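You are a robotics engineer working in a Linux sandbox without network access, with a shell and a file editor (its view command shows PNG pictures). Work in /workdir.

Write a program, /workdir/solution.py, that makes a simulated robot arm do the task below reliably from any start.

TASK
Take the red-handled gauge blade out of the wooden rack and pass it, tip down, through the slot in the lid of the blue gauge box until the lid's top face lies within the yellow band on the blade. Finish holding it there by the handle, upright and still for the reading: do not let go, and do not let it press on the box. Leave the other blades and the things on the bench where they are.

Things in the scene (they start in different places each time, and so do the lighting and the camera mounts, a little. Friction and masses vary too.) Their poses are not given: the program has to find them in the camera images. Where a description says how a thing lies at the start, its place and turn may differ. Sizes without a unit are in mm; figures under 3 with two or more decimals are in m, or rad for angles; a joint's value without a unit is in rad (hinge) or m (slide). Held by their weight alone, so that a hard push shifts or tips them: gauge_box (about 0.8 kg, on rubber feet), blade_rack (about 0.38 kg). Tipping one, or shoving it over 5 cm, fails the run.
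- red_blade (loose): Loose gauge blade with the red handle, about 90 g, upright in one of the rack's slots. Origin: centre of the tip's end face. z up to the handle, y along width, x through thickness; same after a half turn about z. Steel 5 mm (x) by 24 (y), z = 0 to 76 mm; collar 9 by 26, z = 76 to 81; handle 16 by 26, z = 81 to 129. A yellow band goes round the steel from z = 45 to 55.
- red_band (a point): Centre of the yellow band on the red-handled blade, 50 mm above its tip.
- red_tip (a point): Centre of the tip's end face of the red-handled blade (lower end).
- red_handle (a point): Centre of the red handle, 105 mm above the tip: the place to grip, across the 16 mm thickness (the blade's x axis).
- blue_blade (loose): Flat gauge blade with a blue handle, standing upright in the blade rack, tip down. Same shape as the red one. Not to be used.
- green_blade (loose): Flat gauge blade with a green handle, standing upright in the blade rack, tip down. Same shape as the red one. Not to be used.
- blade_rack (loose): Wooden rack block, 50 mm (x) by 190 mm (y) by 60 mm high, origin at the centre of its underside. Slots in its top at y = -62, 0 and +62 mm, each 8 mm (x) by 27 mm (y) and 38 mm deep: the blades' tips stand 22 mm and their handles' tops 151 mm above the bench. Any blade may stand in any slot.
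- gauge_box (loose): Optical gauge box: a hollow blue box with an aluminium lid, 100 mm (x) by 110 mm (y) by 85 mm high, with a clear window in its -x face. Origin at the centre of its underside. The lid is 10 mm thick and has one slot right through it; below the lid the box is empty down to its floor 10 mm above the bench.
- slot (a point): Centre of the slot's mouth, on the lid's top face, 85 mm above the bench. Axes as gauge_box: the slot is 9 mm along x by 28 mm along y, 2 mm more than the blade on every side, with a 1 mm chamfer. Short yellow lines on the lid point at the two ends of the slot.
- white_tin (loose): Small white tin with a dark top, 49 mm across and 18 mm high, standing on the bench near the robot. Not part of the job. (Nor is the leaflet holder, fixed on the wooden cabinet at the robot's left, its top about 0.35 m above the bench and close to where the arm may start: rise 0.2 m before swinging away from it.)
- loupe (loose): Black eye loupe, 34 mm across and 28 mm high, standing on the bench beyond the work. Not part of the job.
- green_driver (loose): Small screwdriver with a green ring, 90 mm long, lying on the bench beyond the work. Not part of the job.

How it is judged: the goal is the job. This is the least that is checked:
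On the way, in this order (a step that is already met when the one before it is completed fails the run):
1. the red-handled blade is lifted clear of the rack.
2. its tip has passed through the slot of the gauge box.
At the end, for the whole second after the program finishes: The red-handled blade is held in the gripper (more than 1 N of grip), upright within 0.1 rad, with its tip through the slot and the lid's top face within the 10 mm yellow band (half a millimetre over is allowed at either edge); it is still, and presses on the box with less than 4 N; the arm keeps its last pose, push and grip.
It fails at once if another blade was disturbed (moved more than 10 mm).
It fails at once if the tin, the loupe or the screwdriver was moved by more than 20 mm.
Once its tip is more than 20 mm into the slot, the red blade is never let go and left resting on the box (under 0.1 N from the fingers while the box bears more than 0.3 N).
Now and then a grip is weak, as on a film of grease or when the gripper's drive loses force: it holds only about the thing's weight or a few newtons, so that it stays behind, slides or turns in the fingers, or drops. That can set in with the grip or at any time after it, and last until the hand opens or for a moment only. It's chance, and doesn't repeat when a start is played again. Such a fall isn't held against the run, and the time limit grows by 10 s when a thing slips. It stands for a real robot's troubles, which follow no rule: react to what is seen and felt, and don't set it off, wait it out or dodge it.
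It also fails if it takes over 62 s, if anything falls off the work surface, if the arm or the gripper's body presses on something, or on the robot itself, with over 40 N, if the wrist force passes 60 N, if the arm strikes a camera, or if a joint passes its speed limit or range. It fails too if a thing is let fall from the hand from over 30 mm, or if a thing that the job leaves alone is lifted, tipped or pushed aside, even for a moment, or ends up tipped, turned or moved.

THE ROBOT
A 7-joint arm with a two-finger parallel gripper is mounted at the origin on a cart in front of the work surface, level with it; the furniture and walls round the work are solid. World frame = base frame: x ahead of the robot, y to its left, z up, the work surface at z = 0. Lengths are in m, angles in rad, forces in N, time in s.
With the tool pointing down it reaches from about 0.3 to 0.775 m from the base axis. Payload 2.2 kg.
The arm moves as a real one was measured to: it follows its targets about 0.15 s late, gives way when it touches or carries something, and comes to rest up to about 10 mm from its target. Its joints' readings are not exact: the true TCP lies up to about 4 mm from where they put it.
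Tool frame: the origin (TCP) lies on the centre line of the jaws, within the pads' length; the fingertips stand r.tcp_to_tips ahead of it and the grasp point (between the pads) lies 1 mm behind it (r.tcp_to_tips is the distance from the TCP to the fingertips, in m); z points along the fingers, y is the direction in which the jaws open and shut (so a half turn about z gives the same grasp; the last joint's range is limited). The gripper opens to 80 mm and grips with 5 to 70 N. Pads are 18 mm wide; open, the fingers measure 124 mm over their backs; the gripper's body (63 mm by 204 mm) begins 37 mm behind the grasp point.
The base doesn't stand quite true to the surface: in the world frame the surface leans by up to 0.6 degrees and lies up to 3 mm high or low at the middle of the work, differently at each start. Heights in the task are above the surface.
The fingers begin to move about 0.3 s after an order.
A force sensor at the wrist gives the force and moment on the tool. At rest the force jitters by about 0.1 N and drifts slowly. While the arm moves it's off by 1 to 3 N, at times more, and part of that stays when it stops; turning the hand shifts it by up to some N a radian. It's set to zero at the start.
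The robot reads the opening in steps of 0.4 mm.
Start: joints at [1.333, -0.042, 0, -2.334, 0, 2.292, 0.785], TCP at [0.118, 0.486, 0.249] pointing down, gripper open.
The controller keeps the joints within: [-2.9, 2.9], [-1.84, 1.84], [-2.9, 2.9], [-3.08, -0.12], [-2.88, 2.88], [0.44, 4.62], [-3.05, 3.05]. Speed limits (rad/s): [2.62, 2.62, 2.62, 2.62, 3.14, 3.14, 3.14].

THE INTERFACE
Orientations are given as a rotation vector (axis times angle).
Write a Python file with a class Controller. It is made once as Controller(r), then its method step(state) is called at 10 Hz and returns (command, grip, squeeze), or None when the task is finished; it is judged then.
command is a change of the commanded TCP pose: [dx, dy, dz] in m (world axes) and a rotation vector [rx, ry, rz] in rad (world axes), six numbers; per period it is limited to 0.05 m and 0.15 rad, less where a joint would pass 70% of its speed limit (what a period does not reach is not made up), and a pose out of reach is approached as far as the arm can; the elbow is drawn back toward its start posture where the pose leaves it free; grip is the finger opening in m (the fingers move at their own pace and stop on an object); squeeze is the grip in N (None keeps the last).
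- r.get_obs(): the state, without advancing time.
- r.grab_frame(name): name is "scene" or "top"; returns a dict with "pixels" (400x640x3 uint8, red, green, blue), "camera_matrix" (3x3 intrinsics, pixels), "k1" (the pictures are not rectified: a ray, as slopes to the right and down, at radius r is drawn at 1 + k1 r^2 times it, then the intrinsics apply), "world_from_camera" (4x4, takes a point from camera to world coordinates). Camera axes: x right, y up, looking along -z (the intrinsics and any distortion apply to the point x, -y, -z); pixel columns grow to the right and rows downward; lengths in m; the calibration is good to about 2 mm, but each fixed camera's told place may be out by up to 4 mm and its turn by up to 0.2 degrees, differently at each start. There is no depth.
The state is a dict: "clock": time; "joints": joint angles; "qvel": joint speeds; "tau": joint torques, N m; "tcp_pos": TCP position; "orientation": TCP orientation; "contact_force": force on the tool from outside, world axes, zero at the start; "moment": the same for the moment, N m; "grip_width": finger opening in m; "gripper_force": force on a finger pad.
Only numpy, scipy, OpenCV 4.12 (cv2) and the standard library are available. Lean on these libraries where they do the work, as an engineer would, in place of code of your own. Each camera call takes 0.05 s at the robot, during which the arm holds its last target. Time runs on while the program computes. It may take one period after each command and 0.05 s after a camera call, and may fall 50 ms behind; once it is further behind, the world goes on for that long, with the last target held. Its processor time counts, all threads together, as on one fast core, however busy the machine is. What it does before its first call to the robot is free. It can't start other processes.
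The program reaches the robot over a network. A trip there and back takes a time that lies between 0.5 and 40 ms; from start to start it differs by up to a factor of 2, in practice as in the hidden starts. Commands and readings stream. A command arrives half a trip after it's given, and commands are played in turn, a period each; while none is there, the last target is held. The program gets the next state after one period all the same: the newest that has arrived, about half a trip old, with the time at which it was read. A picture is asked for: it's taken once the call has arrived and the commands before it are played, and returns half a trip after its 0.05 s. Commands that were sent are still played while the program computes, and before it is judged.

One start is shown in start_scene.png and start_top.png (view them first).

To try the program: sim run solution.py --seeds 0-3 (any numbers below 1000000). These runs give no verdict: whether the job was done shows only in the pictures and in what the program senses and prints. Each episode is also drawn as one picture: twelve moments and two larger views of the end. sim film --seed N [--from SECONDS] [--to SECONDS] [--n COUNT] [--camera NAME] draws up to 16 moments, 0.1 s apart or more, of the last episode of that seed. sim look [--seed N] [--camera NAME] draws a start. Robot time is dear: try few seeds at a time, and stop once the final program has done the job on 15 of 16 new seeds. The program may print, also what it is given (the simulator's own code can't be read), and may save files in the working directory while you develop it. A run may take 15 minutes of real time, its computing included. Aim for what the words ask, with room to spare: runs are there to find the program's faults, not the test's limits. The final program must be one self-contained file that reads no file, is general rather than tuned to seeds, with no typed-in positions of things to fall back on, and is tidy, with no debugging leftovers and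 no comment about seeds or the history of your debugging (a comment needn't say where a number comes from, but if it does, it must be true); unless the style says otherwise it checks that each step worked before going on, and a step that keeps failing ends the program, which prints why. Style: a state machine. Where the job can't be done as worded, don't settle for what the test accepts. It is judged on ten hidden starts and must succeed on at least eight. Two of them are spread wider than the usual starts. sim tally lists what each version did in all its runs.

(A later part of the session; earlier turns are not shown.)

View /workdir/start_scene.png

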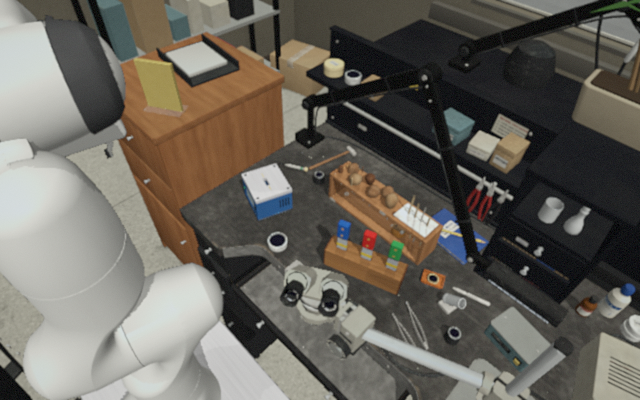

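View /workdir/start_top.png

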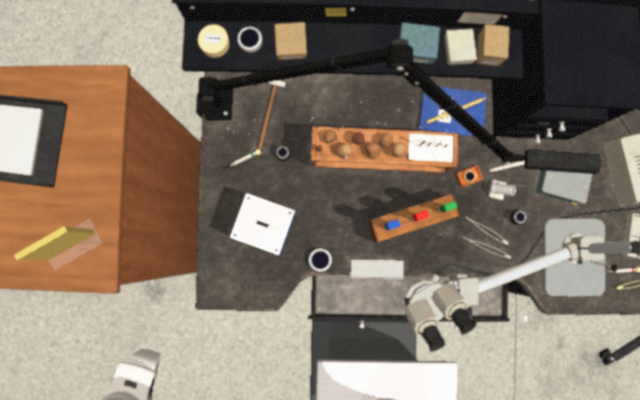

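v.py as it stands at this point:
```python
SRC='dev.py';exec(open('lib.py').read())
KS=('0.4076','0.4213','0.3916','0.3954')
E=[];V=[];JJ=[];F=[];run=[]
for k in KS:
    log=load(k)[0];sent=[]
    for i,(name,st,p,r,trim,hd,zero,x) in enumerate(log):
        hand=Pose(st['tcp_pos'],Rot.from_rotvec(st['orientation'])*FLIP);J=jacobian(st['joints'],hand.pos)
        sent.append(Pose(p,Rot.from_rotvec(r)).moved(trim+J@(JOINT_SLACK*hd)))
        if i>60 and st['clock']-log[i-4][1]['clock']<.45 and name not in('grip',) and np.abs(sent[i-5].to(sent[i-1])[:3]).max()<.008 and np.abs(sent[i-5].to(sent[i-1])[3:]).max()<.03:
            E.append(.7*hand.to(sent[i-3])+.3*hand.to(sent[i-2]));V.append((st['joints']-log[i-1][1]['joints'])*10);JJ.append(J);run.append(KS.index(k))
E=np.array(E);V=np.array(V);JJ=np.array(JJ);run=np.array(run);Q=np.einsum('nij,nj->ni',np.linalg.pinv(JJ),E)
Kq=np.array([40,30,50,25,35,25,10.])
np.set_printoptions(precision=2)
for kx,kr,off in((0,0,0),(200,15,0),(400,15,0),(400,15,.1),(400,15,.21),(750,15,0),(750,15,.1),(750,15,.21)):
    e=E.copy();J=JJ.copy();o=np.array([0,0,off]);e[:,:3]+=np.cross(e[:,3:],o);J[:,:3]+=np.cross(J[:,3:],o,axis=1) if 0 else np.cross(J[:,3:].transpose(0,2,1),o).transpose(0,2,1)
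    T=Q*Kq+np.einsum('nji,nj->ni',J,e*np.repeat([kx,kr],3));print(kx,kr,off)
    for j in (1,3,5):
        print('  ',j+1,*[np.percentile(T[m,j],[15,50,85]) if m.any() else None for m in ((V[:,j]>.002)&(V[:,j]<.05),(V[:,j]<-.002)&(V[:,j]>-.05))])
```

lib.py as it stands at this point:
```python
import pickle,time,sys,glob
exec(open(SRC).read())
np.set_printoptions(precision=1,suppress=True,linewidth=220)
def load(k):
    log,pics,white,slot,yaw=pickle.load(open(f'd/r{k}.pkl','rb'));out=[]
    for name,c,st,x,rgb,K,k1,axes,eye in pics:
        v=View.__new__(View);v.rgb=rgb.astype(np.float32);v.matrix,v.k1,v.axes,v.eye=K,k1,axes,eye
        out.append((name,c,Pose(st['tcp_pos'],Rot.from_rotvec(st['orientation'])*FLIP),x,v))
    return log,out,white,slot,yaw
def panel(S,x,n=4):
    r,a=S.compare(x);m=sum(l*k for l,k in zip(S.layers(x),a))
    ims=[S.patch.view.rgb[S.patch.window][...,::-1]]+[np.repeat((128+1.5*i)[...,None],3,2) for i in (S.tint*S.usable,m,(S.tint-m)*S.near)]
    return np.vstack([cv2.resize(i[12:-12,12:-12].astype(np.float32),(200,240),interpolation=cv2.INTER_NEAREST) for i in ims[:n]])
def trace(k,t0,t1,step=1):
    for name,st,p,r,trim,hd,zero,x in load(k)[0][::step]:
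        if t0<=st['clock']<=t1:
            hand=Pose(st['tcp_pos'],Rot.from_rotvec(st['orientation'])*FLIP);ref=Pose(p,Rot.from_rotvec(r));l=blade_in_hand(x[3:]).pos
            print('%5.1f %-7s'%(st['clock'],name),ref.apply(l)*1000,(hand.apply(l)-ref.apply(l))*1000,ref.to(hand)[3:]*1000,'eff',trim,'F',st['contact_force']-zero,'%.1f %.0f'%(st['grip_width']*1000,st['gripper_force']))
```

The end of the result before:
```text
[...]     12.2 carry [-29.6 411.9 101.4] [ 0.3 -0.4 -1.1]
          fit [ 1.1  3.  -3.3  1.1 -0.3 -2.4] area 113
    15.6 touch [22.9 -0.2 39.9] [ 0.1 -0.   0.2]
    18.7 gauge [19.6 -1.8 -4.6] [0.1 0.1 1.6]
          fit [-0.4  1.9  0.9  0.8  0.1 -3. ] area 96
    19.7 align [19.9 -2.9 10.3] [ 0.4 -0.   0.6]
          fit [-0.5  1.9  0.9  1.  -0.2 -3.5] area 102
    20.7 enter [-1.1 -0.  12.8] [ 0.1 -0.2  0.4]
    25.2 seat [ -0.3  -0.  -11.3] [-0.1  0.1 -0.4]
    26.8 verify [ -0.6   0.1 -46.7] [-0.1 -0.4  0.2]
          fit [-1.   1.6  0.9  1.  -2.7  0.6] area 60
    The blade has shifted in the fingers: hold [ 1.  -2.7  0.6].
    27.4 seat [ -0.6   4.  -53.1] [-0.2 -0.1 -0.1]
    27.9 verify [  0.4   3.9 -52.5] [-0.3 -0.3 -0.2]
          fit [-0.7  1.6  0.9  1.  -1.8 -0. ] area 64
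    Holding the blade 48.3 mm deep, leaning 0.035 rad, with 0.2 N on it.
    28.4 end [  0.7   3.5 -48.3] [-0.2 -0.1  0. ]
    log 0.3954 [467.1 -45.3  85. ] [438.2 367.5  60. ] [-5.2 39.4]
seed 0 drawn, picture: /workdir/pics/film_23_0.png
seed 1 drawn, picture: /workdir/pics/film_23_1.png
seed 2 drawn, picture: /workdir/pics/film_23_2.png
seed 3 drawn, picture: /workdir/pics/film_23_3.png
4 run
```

```bash
cd /workdir; python3 - <<'E'
s=open('lib.py').read()
a=s.index('def panel');b=s.index('def trace')
s=s[:a]+'''def panel(S,x,n=4):
    L=S.layers(x);near=S.usable&(cv2.dilate(sum(np.abs(l) for l in L),np.ones((5,5)))>.3)
    a=nnls(np.stack([l[near] for l in L],1).astype(float),S.tint[near])[0] if near.any() else np.zeros(len(L));m=sum(l*k for l,k in zip(L,a))
    ims=[S.patch.cut(S.patch.view.rgb)[...,::-1]]+[np.repeat((128+1.5*i)[...,None],3,2) for i in (S.tint*S.usable,m,(S.tint-m)*near)]
    return np.vstack([cv2.resize(i[10:-10,10:-10].astype(np.float32),(200,240),interpolation=cv2.INTER_NEAREST) for i in ims[:n]])
'''+s[b:]
open('lib.py','w').write(s)
E
cat > v.py <<'E'
SRC='solution.py';exec(open('lib.py').read())
cols=[]
for k in ('0.4076','0.4213','0.3916','0.3954'):
    log,pics,white,slot,yaw=load(k)
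    name,c,hand,x,v=[p for p in pics if p[0]=='verify'][0]
    S=Sighting(v,white,hand,x,HANDLE_FACES);cols+=[panel(S,x),panel(S,S.fit(HOLD_FREE))]
cv2.imwrite('pics/a.png',np.hstack(cols).clip(0,255).astype(np.uint8))
trace('0.4076',7,12.6,2);trace('0.4076',18,28,2);trace('0.3954',8,10.6,2)
E
python3 v.py
```

View /workdir/pics/a.png

```text
Traceback (most recent call last):
  File "/workdir/v.py", line 4, in <module>
    log,pics,white,slot,yaw=load(k)
                            ~~~~^^^
  File "<string>", line 5, in load
ModuleNotFoundError: No module named 'program'
```

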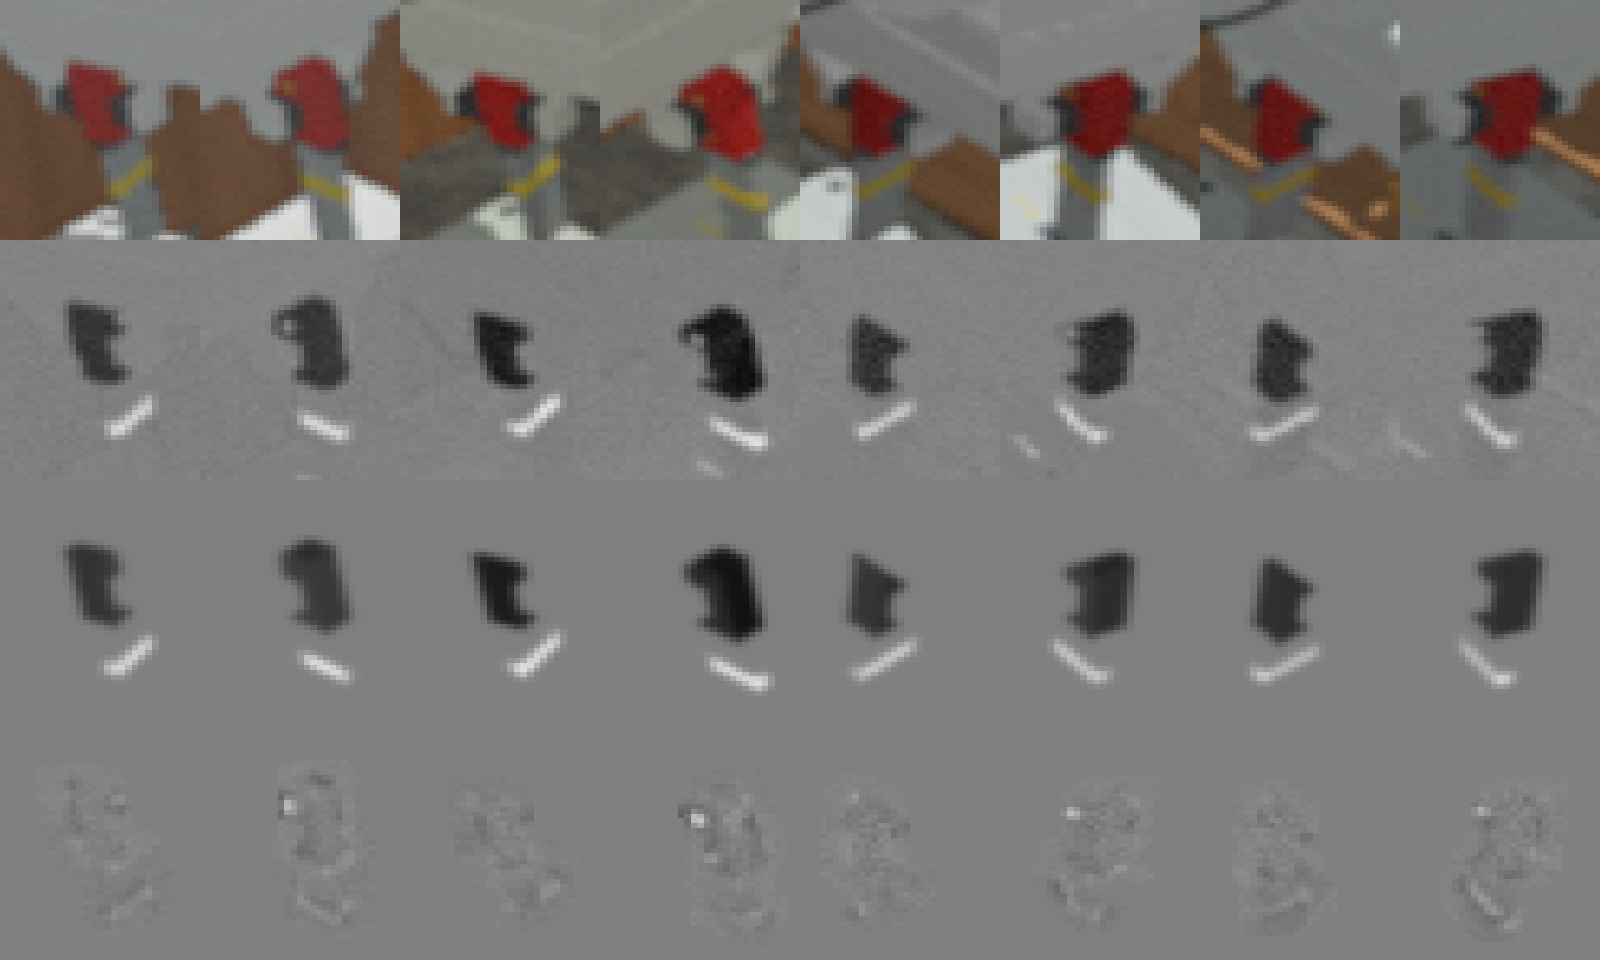

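```bash
cd /workdir; sed -i '2a sys.modules["program"]=sys.modules["__main__"]' lib.py; python3 v.py
```

View /workdir/pics/a.png

```text
Traceback (most recent call last):
  File "/workdir/v.py", line 4, in <module>
    log,pics,white,slot,yaw=load(k)
                            ~~~~^^^
  File "<string>", line 9, in load
NameError: name 'FLIP' is not defined. Did you mean: 'SLIP'?
```

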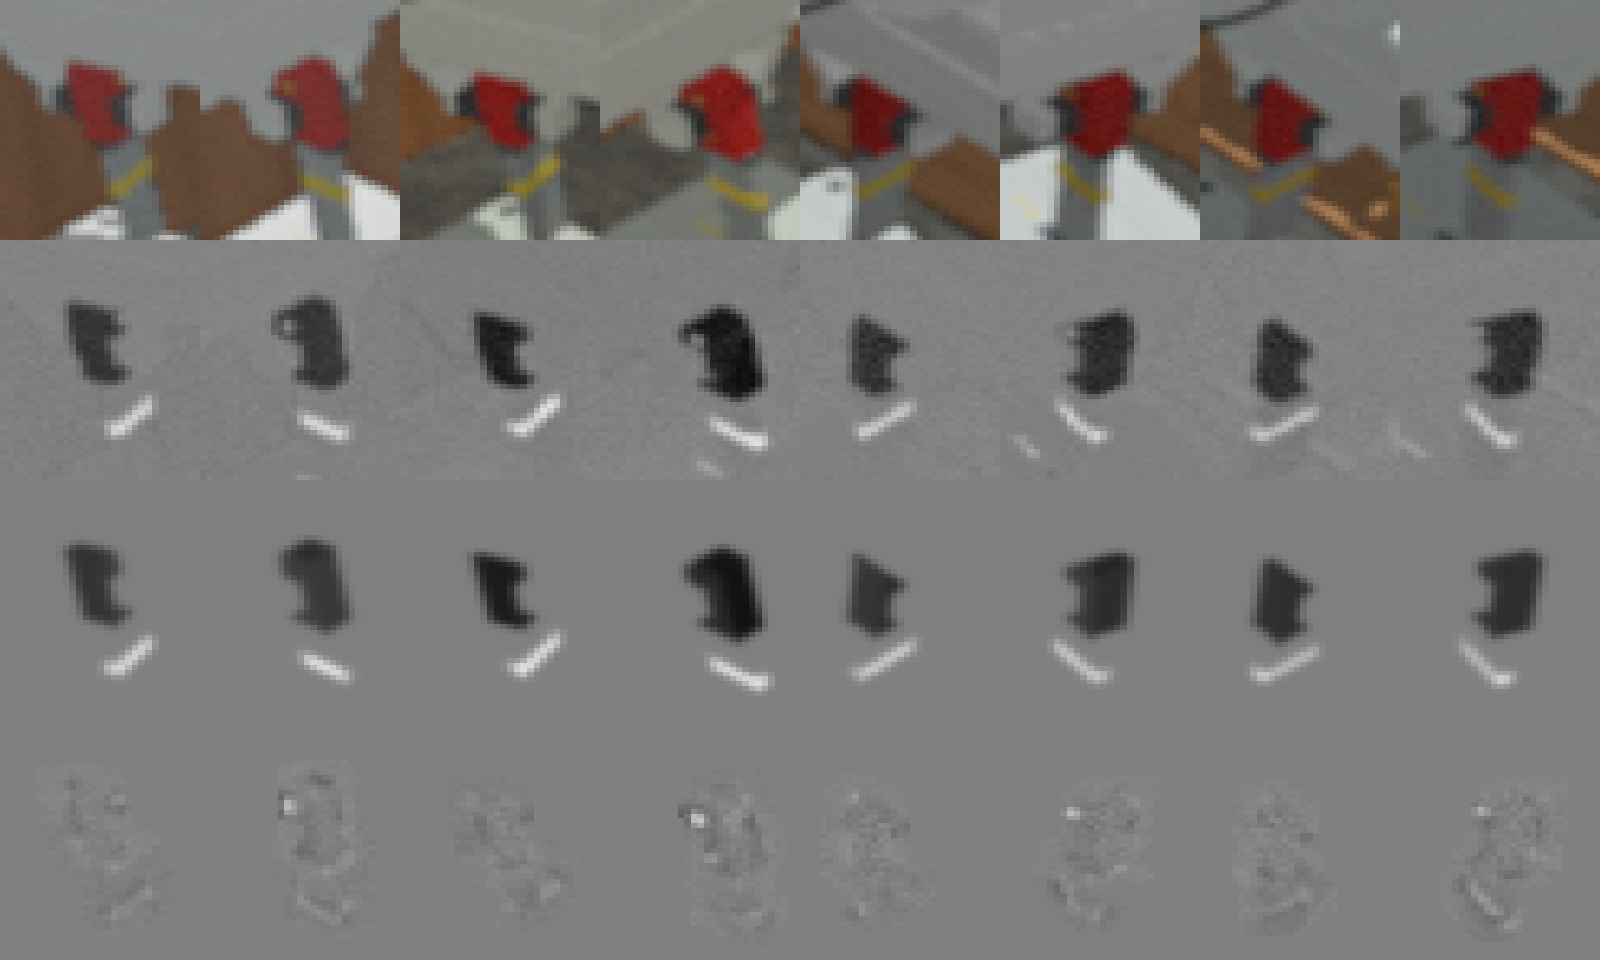

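```bash
cd /workdir; sed -i 's/FLIP/TOOL_FROM_HAND/g' lib.py; python3 v.py
```

```text
Traceback (most recent call last):
  File "/workdir/v.py", line 8, in <module>
    trace('0.4076',7,12.6,2);trace('0.4076',18,28,2);trace('0.3954',8,10.6,2)
    ~~~~~^^^^^^^^^^^^^^^^^^^
  File "<string>", line 19, in trace
  File "<string>", line 145, in blade_in_hand
ValueError: operands could not be broadcast together with shapes (0,) (3,)
```

```bash
cd /workdir; sed -i 's/blade_in_hand(x\[3:\])/blade_in_hand(x)/' lib.py; python3 v.py
```

View /workdir/pics/a.png

```text
  7.2 reach   [451.  28.  22.] [-0.6 -0.1 -0.8] [-2.8  1.   0.4] eff [-0.1 -0.1 -0.3  0.2  0.8  0.7 -0.4] F [-0.6  0.6 -0.4] 48.0 0
  7.4 reach   [451.  28.  22.] [-0.6 -0.2 -1.6] [-1.5  0.9 -0.2] eff [-0.2 -1.1 -0.3  0.4  0.8 -0.1 -0.4] F [ 0.2  0.2 -0.5] 48.0 0
  7.6 reach   [451.  28.  22.] [-0.4 -0.  -1.6] [ 0.2  0.8 -1. ] eff [-0.2 -1.3 -0.3  0.5  0.6 -0.7 -0.4] F [-0.1  0.4 -0.6] 48.0 0
  7.8 reach   [451.  28.  22.] [ 0.6  0.6 -0.1] [ 2.6 -2.2 -1.4] eff [-0.1 -1.3 -0.3  0.6 -0.1 -0.7 -0.2] F [-0.2  0.4 -0.3] 48.0 0
  8.0 reach   [451.  28.  22.] [0.4 1.1 0.7] [ 4.4 -1.6 -1.5] eff [-0.1 -1.  -0.3  0.5 -0.5 -0.8  0.2] F [-0.5  0.1 -0.4] 48.0 0
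  8.2 reach   [451.  28.  22.] [0.1 1.6 0.5] [ 5.4 -0.5 -1. ] eff [-0.1 -0.5 -0.4  0.5 -0.7 -0.7  0.3] F [-0.2  0.4 -0.3] 48.0 0
  8.4 reach   [451.  28.  22.] [-0.1  1.8  0.4] [ 5.6 -0.1 -0.1] eff [-0.1 -0.2 -0.5  0.5 -0.8 -0.5  0.3] F [-0.2  0.1 -0.7] 48.0 0
  8.6 reach   [451.  28.  22.] [-0.1  1.   0.4] [3.4 0.1 0.3] eff [-0.1  0.2 -0.6  0.5 -1.  -0.3  0.3] F [-0.2  0.  -0.4] 48.0 0
  8.8 grip    [451.  28.  22.] [-0.1  0.3  0.3] [1.2 0.2 0.3] eff [-0.1  0.4 -0.6  0.5 -1.  -0.2  0.3] F [ 0.5  0.  -0. ] 48.0 0
  9.0 grip    [451.  28.  22.] [-0.2 -0.   0.2] [-0.2  0.3  0.1] eff [-0.1  0.6 -0.6  0.5 -1.   0.1  0.3] F [-0.1 -0.2  0.1] 48.0 0
  9.2 grip    [451.  28.  22.] [-0.2 -0.2  0.2] [-0.6  0.4 -0. ] eff [-0.1  0.6 -0.6  0.5 -0.8  0.3  0.2] F [-0.2  0.   0.2] 43.8 0
  9.4 grip    [451.  28.  22.] [-0.2 -0.1  0.1] [ 0.2  0.5 -0.3] eff [-0.1  0.6 -0.6  0.5 -0.7  0.5  0.2] F [0.  0.2 0.1] 26.8 0
  9.6 grip    [451.  28.  22.] [-0.3  0.1  0.1] [ 1.   0.7 -0.5] eff [-0.1  0.6 -0.6  0.5 -0.8  0.7  0.2] F [-0.1  0.1 -0. ] 22.3 0
  9.8 grip    [451.  28.  22.] [-0.3  0.3  0. ] [ 1.6  0.8 -0.4] eff [-0.   0.6 -0.6  0.5 -0.8  0.9  0.3] F [-0.3 -0.   0.3] 19.3 0
 10.0 grip    [451.  28.  22.] [-0.3  0.2  0. ] [1.3 0.9 0.5] eff [-0.   0.6 -0.6  0.5 -0.8  0.9  0.3] F [-0.3  0.1  0.1] 16.3 0
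 10.2 grip    [451.  28.  22.] [-0.3  0.2 -0. ] [0.7 0.9 0.6] eff [-0.   0.6 -0.6  0.6 -0.9  0.9  0.3] F [0.  0.1 0.5] 15.9 45
 10.4 grip    [451.  28.  22.] [-0.3  0.2 -0. ] [0.3 0.7 0.5] eff [-0.   0.6 -0.6  0.6 -0.9  0.9  0.3] F [-0.1  0.1  1.1] 15.9 45
 10.6 grip    [451.  28.  22.] [-0.3  0.1 -0. ] [0.1 0.7 0.3] eff [-0.   0.6 -0.6  0.6 -0.9  1.   0.3] F [-0.6  0.1  1.2] 15.9 45
 10.8 lift    [451.  28.  25.] [-0.2  0.1 -3. ] [0.1 0.7 0.2] eff [-0.  -1.1 -0.6  0.6 -0.9 -0.7  0.3] F [-0.4  0.3  1.3] 15.9 45
 11.0 lift    [451.   28.   31.5] [ 0.9  0.3 -8.5] [ 0.7 -0.8  0.1] eff [-0.  -1.2 -0.6  0.5 -0.9 -0.7  0.3] F [-0.6 -0.6 -1.2] 15.9 45
 11.2 lift    [451.   28.   38.5] [  0.8   0.4 -10.6] [ 1.9  0.6 -0.2] eff [ 0.  -1.3 -0.6  0.4 -1.  -0.7  0.3] F [-1.6 -0.1 -1.7] 15.9 45
 11.4 lift    [451.   28.   45.5] [ 0.7  0.6 -9.4] [2.9 0.1 0.6] eff [ 0.  -1.3 -0.7  0.4 -1.  -0.7  0.3] F [-0.6 -0.8 -1.2] 15.9 45
 11.6 lift    [451.   28.   52.5] [ 0.6  0.9 -8.7] [ 3.  -1.   0.8] eff [ 0.  -1.3 -0.7  0.5 -1.1 -0.7  0.3] F [-0.4 -0.  -0.8] 15.9 45
 11.8 lift    [451.   28.   59.5] [ 0.6  0.9 -8.7] [ 2.6 -2.   0.6] eff [ 0.  -1.2 -0.7  0.5 -1.2 -0.8  0.4] F [-0.3 -0.4 -0.6] 15.9 45
 12.0 lift    [451.   28.   66.5] [ 0.8  0.6 -9. ] [ 2.  -1.3  0.3] eff [-0.  -1.2 -0.7  0.5 -1.2 -0.8  0.4] F [ 0.1 -0.6 -1.2] 15.9 45
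 12.2 lift    [451.  28.  72.] [ 1.2  0.5 -7.5] [ 1.7 -1.4  0. ] eff [-0.  -1.1 -0.7  0.5 -1.3 -0.8  0.4] F [ 0.1 -0.1 -1.3] 15.9 45
 12.4 lift    [451.   28.   82.4] [  1.1   0.4 -11.2] [ 1.4 -1.1 -0.2] eff [-0.1 -1.1 -0.8  0.5 -1.3 -0.8  0.4] F [-0.3  0.4 -1.4] 15.9 45
 12.6 lift    [451.   28.  101.6] [  0.9   0.2 -24.5] [ 0.9  0.1 -0.1] eff [-0.1 -1.2 -0.7  0.5 -1.3 -0.8  0.4] F [-0.1  0.8 -1.4] 15.9 45
 18.1 touch   [495.3 346.   91.5] [ 0.6 -1.2  1.3] [-6.  -4.2  2.1] eff [ 0.1  0.6  0.2 -0.1  0.4  0.9 -0.2] F [ 0.  -0.5 -0.2] 15.9 45
 18.3 touch   [495.3 346.   89.7] [ 0.8 -0.7  2.5] [-3.9 -4.3  0.1] eff [-0.   0.6  0.3 -0.2  0.5  0.9 -0.3] F [ 0.  -0.6  0.3] 15.9 45
 18.5 touch   [495.3 346.   87.9] [-0.  -0.1  3.3] [ 1.   0.3 -1.6] eff [-0.   0.7  0.3 -0.3  0.4  0.9 -0.3] F [-0.1 -0.6  0.4] 15.9 45
 18.7 gauge   [495.3 346.   88.9] [-0.3 -0.2 -0. ] [ 1.8  1.3 -1.2] eff [ 0.1 -0.8  0.3  0.   0.  -0.7 -0.2] F [-0.3 -0.6  4.5] 15.9 45
 18.9 gauge   [495.1 348.8  88.5] [ 0.  -0.  -0.9] [ 0.3 -1.2 -0.3] eff [ 0.1 -0.9  0.3  0.2  0.  -0.7 -0.2] F [-0.4 -0.2  1.4] 15.9 45
 19.3 gauge   [495.1 348.8  93.5] [ 0.4 -0.2 -5.9] [-1.9 -3.   0.2] eff [-0.  -1.2  0.3  0.5  0.4 -0.7 -0.3] F [-0.4 -0.5  0.2] 15.9 45
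 19.5 gauge   [495.1 348.8  99.3] [ 1.8  0.  -8.2] [ 0.7 -4.7 -1.4] eff [-0.  -1.2  0.4  0.5  0.5 -0.8 -0.3] F [ 0.1 -0.4  0.2] 15.9 45
 19.7 align   [490.  346.5  99.3] [ 6.8  2.7 -1. ] [ 6.3 -3.6 -1.7] eff [ 0.1 -1.1  0.4 -0.3 -0.5  0.5  0.2] F [ 0.2 -0.6 -0.2] 15.9 45
 19.9 align   [479.6 341.7  99.3] [14.7  7.   1.2] [11.5 -1.5  0.7] eff [ 0.1 -1.1  0.5 -0.4 -0.5  0.9  0.3] F [-0.7 -0.7  0.5] 15.9 45
 20.1 align   [471.  337.8  99.3] [13.5  8.1 -2.2] [9.3 6.6 5.4] eff [ 0.1 -1.4  0.4 -0.5 -0.5  0.9  0.3] F [ 0.6 -1.2 -0.2] 15.9 45
 20.3 align   [469.6 337.1  99.3] [ 4.   4.6 -1.3] [5.  8.7 4.1] eff [ 0.1 -1.7  0.1 -0.7 -0.5  1.   0.3] F [-0.  -0.2  0.4] 15.9 45
 20.5 align   [469.6 337.1  99.3] [-1.6  1.2  0.8] [4.3 5.2 1.1] eff [ 0.1 -1.5 -0.1 -0.7 -0.7  1.1  0.4] F [-0.3 -0.7  0.1] 15.9 45
 20.7 align   [469.6 337.1  99.3] [-1.5 -0.3  0.9] [ 5.2  1.4 -1.3] eff [ 0.1  0.  -0.1 -0.1 -0.8  0.8  0.4] F [ 0.4 -0.4 -0.2] 15.9 45
 21.1 enter   [470.1 336.3  98.6] [-1.7 -1.6  2.3] [-2.2 -0.8 -1.9] eff [ 0.1  0.6 -0.   0.4  0.4  0.9 -0.3] F [ 0.1 -0.3  0. ] 15.9 45
 21.3 enter   [470.3 336.8  97.6] [-1.1 -1.6  2.8] [-3.1 -2.7 -2. ] eff [ 0.1  0.8  0.   0.5  0.3  0.9 -0.3] F [ 0.6 -0.3  0.3] 15.9 45
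 21.5 enter   [470.3 336.8  94.7] [-0.1 -0.6  3.2] [-1.3 -4.4 -1.1] eff [ 0.   0.9  0.   0.6  0.4  0.9 -0.3] F [-0.4  0.   0.3] 15.9 45
 21.7 enter   [470.3 336.8  91.8] [ 0.4 -0.2  3.9] [-0.7 -4.  -0.2] eff [-0.   0.9  0.1  0.5  0.5  0.9 -0.4] F [ 0.1 -0.2  0.2] 15.9 45
 21.9 enter   [470.3 336.8  91.3] [ 0.6 -0.   1.1] [ 0.3 -2.3  0.1] eff [-0.   0.9  0.1  0.6  0.5  0.5 -0.4] F [ 0.2 -0.4  1.1] 15.9 45
 22.1 enter   [470.3 336.8  91.3] [ 0.6 -0.  -0.7] [ 0.8 -0.9  0.1] eff [-0.   0.5  0.1  0.6  0.5 -0.1 -0.3] F [-0.  -0.4  0.2] 15.9 45
 22.3 enter   [470.3 336.8  91.3] [ 0.9  0.1 -0.5] [ 1.4 -1.1 -0.3] eff [ 0.1  0.1  0.2  0.5  0.5 -0.7 -0.2] F [ 0.2 -0.2  0.4] 15.9 45
 22.5 enter   [470.3 336.8  91.3] [ 1.1  0.2 -0.3] [ 1.5 -1.6 -0.3] eff [ 0.1 -0.3  0.2  0.4  0.4 -0.7 -0.2] F [ 0.2 -0.3  0.3] 15.9 45
 22.7 enter   [470.3 336.8  91.3] [ 1.   0.4 -0.3] [ 1.  -1.9  0.3] eff [ 0.2 -0.7  0.3  0.3  0.4 -0.8 -0.1] F [-0.2 -0.1  0.5] 15.9 45
 22.9 enter   [470.3 336.8  91.3] [ 0.9  0.5 -0.3] [ 0.6 -2.2  0.7] eff [ 0.2 -1.1  0.3  0.2  0.4 -0.8 -0.2] F [-0.  -0.1  0.3] 15.9 45
 23.1 enter   [470.3 336.8  91.3] [ 0.7  0.2 -0.2] [-0.3 -1.7  0.7] eff [ 0.1 -1.2  0.3  0.1  0.5 -0.9 -0.2] F [ 0.2 -0.4  0.3] 15.9 45
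 23.3 enter   [470.3 336.8  91.3] [ 0.4 -0.1  0.5] [-1.  -0.9  0.3] eff [ 0.1 -1.1  0.3 -0.1  0.5 -0.7 -0.2] F [-0.  -0.2  0.4] 15.9 45
 23.5 enter   [470.3 336.8  90.3] [ 0.2 -0.2  1.6] [-1.  -0.3 -0.4] eff [ 0.1  0.   0.3 -0.2  0.5  0.9 -0.3] F [-0.   0.2 -0.2] 15.9 45
 23.7 enter   [470.3 336.8  88.3] [-0.  -0.1  3.5] [-0.5  0.4 -1.3] eff [ 0.1  0.6  0.3 -0.3  0.5  0.9 -0.3] F [-0.  -0.3  0.1] 15.9 45
 23.9 enter   [470.3 336.8  86.3] [-0.7 -0.1  3.5] [ 0.4  0.9 -1.3] eff [ 0.1  0.7  0.3 -0.3  0.3  0.9 -0.3] F [ 0.4 -0.4 -0.3] 15.9 45
 24.1 enter   [470.3 336.8  84.3] [-0.5 -0.2  2.6] [ 0.4  0.6 -0.9] eff [ 0.1  0.7  0.3 -0.3  0.1  0.9 -0.3] F [ 0.2 -0.1 -0.1] 15.9 45
 24.3 enter   [470.3 336.8  82.3] [-0.1 -0.1  2.5] [ 0.3  0.1 -0.6] eff [ 0.1  0.7  0.3 -0.2 -0.   0.9 -0.3] F [ 0.1 -0.5  0.2] 15.9 45
 24.5 enter   [470.3 336.8  80.3] [ 0.1 -0.1  2.6] [ 0.  -0.2 -0.5] eff [ 0.1  0.7  0.3 -0.2 -0.1  0.9 -0.3] F [-0.1 -0.6  0.3] 15.9 45
 24.7 enter   [470.3 336.8  78.3] [ 0.1 -0.1  2.7] [-0.2 -0.3 -0.3] eff [ 0.1  0.7  0.3 -0.2 -0.1  0.9 -0.3] F [-0.6 -0.3  0.1] 15.9 45
 24.9 enter   [470.3 336.8  76.3] [ 0.1 -0.1  2.7] [-0.4 -0.3 -0.3] eff [ 0.1  0.7  0.3 -0.2 -0.1  0.9 -0.3] F [-0.1  0.2 -0.1] 15.9 45
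 25.1 enter   [470.3 336.8  74.3] [ 0.  -0.1  2.7] [-0.5 -0.3 -0.2] eff [ 0.1  0.7  0.3 -0.2 -0.1  0.9 -0.3] F [ 0.1 -0.2 -0.1] 15.9 45
 25.3 seat    [470.3 336.8  71.3] [ 0.1 -0.1  3.7] [-0.5 -0.3 -0.2] eff [ 0.1  0.7  0.3 -0.2 -0.1  0.9 -0.3] F [-0.3 -0.2 -0.2] 15.9 45
 25.5 seat    [470.3 336.8  66.3] [-0.  -0.1  6.5] [-0.4 -0.2 -0.2] eff [ 0.1  0.7  0.3 -0.2 -0.1  0.9 -0.3] F [ 0.1 -0.4  0.1] 15.9 45
 25.7 seat    [470.3 336.8  61.3] [-0.2 -0.3  7. ] [-0.6  0.1 -0.1] eff [ 0.1  0.8  0.3 -0.2 -0.2  0.9 -0.3] F [-0.8  0.   0.6] 15.9 45
 25.9 seat    [470.3 336.8  56.3] [-0.2 -0.3  6.5] [-0.6  0.2 -0.1] eff [ 0.1  0.7  0.3 -0.2 -0.3  0.9 -0.2] F [ 0.2 -0.5  0.1] 15.9 45
 26.1 seat    [470.3 336.8  51.3] [-0.  -0.1  6.5] [-0.5  0.  -0. ] eff [ 0.1  0.7  0.3 -0.2 -0.3  1.  -0.2] F [ 0.2 -0.4 -0.5] 15.9 45
 26.3 seat    [470.3 336.8  46.3] [-0.1 -0.2  6.7] [-0.5 -0.1  0.1] eff [ 0.1  0.7  0.3 -0.2 -0.4  1.  -0.2] F [ 0.4 -0.6  0.1] 15.9 45
 26.5 seat    [470.3 336.8  41.3] [-0.1 -0.2  6.8] [-0.5 -0.3  0.1] eff [ 0.1  0.7  0.3 -0.2 -0.4  1.  -0.1] F [ 0.3 -0.  -0.4] 15.9 45
 26.7 seat    [470.3 336.8  37.3] [-0.2 -0.2  5.8] [-0.5 -0.3  0.2] eff [ 0.1  0.7  0.3 -0.2 -0.4  1.  -0.1] F [-0.1 -0.6 -0.1] 15.9 45
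 26.9 verify  [470.3 336.8  37.3] [-0.1 -0.2  1. ] [-0.5 -0.3  0.3] eff [ 0.1  0.7  0.3 -0.1 -0.3  0.9 -0.1] F [ 0.2  0.  -0.3] 15.9 45
 27.1 verify  [470.3 336.8  37.3] [-0.  -0.1 -0.6] [-0.3 -0.5  0.3] eff [ 0.1  0.5  0.3  0.  -0.2  0.6 -0.2] F [ 0.2 -0.2  0.1] 15.9 45
 27.6 verify  [469.6 344.9  37.3] [-0.  -0.1 -0.6] [-0.3 -0.5  0.3] eff [ 0.1  0.2  0.3  0.2 -0.1  0.1 -0.2] F [-0.  -0.2 -0.1] 15.5 70
 27.8 verify  [469.6 344.9  37.3] [-0.  -0.1 -0.6] [-0.2 -0.5  0.3] eff [ 0.1 -0.1  0.3  0.3 -0.1 -0.3 -0.2] F [ 0.1 -0.2 -0.1] 15.5 70
  8.2 grip    [438.7 366.   22. ] [ 0.   0.2 -0.3] [0.1 0.4 0.4] eff [ 0.1 -1.2 -0.3  0.2 -0.7 -0.8  0.3] F [ 0.5  0.1 -1.1] 16.6 8
  8.4 grip    [438.7 366.   22. ] [ 0.   0.1 -0.3] [-0.2  0.5  0.3] eff [ 0.1 -1.2 -0.3  0.1 -0.7 -0.8  0.3] F [ 0.1 -0.  -0.8] 15.9 44
  8.6 grip    [438.7 366.   22. ] [ 0.   0.1 -0.4] [-0.4  0.5  0.1] eff [ 0.1 -1.3 -0.4  0.1 -0.7 -0.7  0.3] F [ 0.3 -0.2 -0.7] 15.9 44
  8.8 grip    [438.7 366.   22. ] [ 0.   0.1 -0.3] [-0.4  0.5  0. ] eff [ 0.1 -1.3 -0.4 -0.  -0.7 -0.6  0.3] F [ 0.2  0.2 -0.8] 15.9 44
  9.0 lift    [438.7 366.   25. ] [ 0.   0.  -3.4] [-0.5  0.5 -0. ] eff [ 0.1 -1.4 -0.4 -0.1 -0.7 -0.7  0.3] F [ 0.   0.  -0.6] 15.9 44
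  9.2 lift    [438.7 366.   31.5] [ 0.7  0.5 -7.7] [ 1.2 -1.4 -0.1] eff [ 0.1 -1.4 -0.4 -0.2 -0.7 -0.7  0.3] F [ 0.3 -0.3 -0.8] 15.9 44
  9.4 lift    [438.7 366.   38.5] [ 0.7  0.7 -8.6] [ 2.3 -1.9 -0. ] eff [ 0.1 -1.3 -0.4 -0.2 -0.7 -0.8  0.3] F [-0.6  0.  -1. ] 15.9 44
  9.6 lift    [438.7 366.   45.5] [ 0.4  0.6 -8.2] [ 2.5 -1.3  0. ] eff [ 0.1 -1.2 -0.4 -0.  -0.7 -0.8  0.3] F [ 0.2 -0.5 -0.4] 15.9 44
  9.8 lift    [438.7 366.   52.5] [ 0.   0.4 -8.6] [ 2.3 -0.8  0.1] eff [ 0.1 -1.1 -0.4  0.3 -0.7 -0.8  0.3] F [-0.1 -0.1 -0.7] 15.9 44
 10.0 lift    [438.7 366.   59.5] [ 0.   0.4 -8.9] [ 2.5 -1.1  0.1] eff [ 0.1 -1.1 -0.4  0.5 -0.7 -0.9  0.3] F [ 0.1 -0.4 -1.7] 15.9 44
 10.2 lift    [438.7 366.   66.5] [ 0.8  1.  -8.4] [ 2.4 -1.1  0.1] eff [ 0.1 -1.1 -0.4  0.5 -0.8 -0.9  0.3] F [-0.3 -0.1 -1. ] 15.9 44
 10.4 lift    [438.7 366.   71.6] [ 0.8  1.  -6.7] [ 1.6 -0.2  0.1] eff [ 0.1 -1.1 -0.4  0.4 -0.8 -0.9  0.3] F [-0.1  0.2 -1.1] 15.9 44
 10.6 lift    [438.7 366.   82. ] [  0.5   0.7 -10.4] [ 1.1  0.3 -0. ] eff [ 0.1 -1.1 -0.4  0.5 -0.8 -0.9  0.3] F [ 0.1  0.  -1.3] 15.9 44
```

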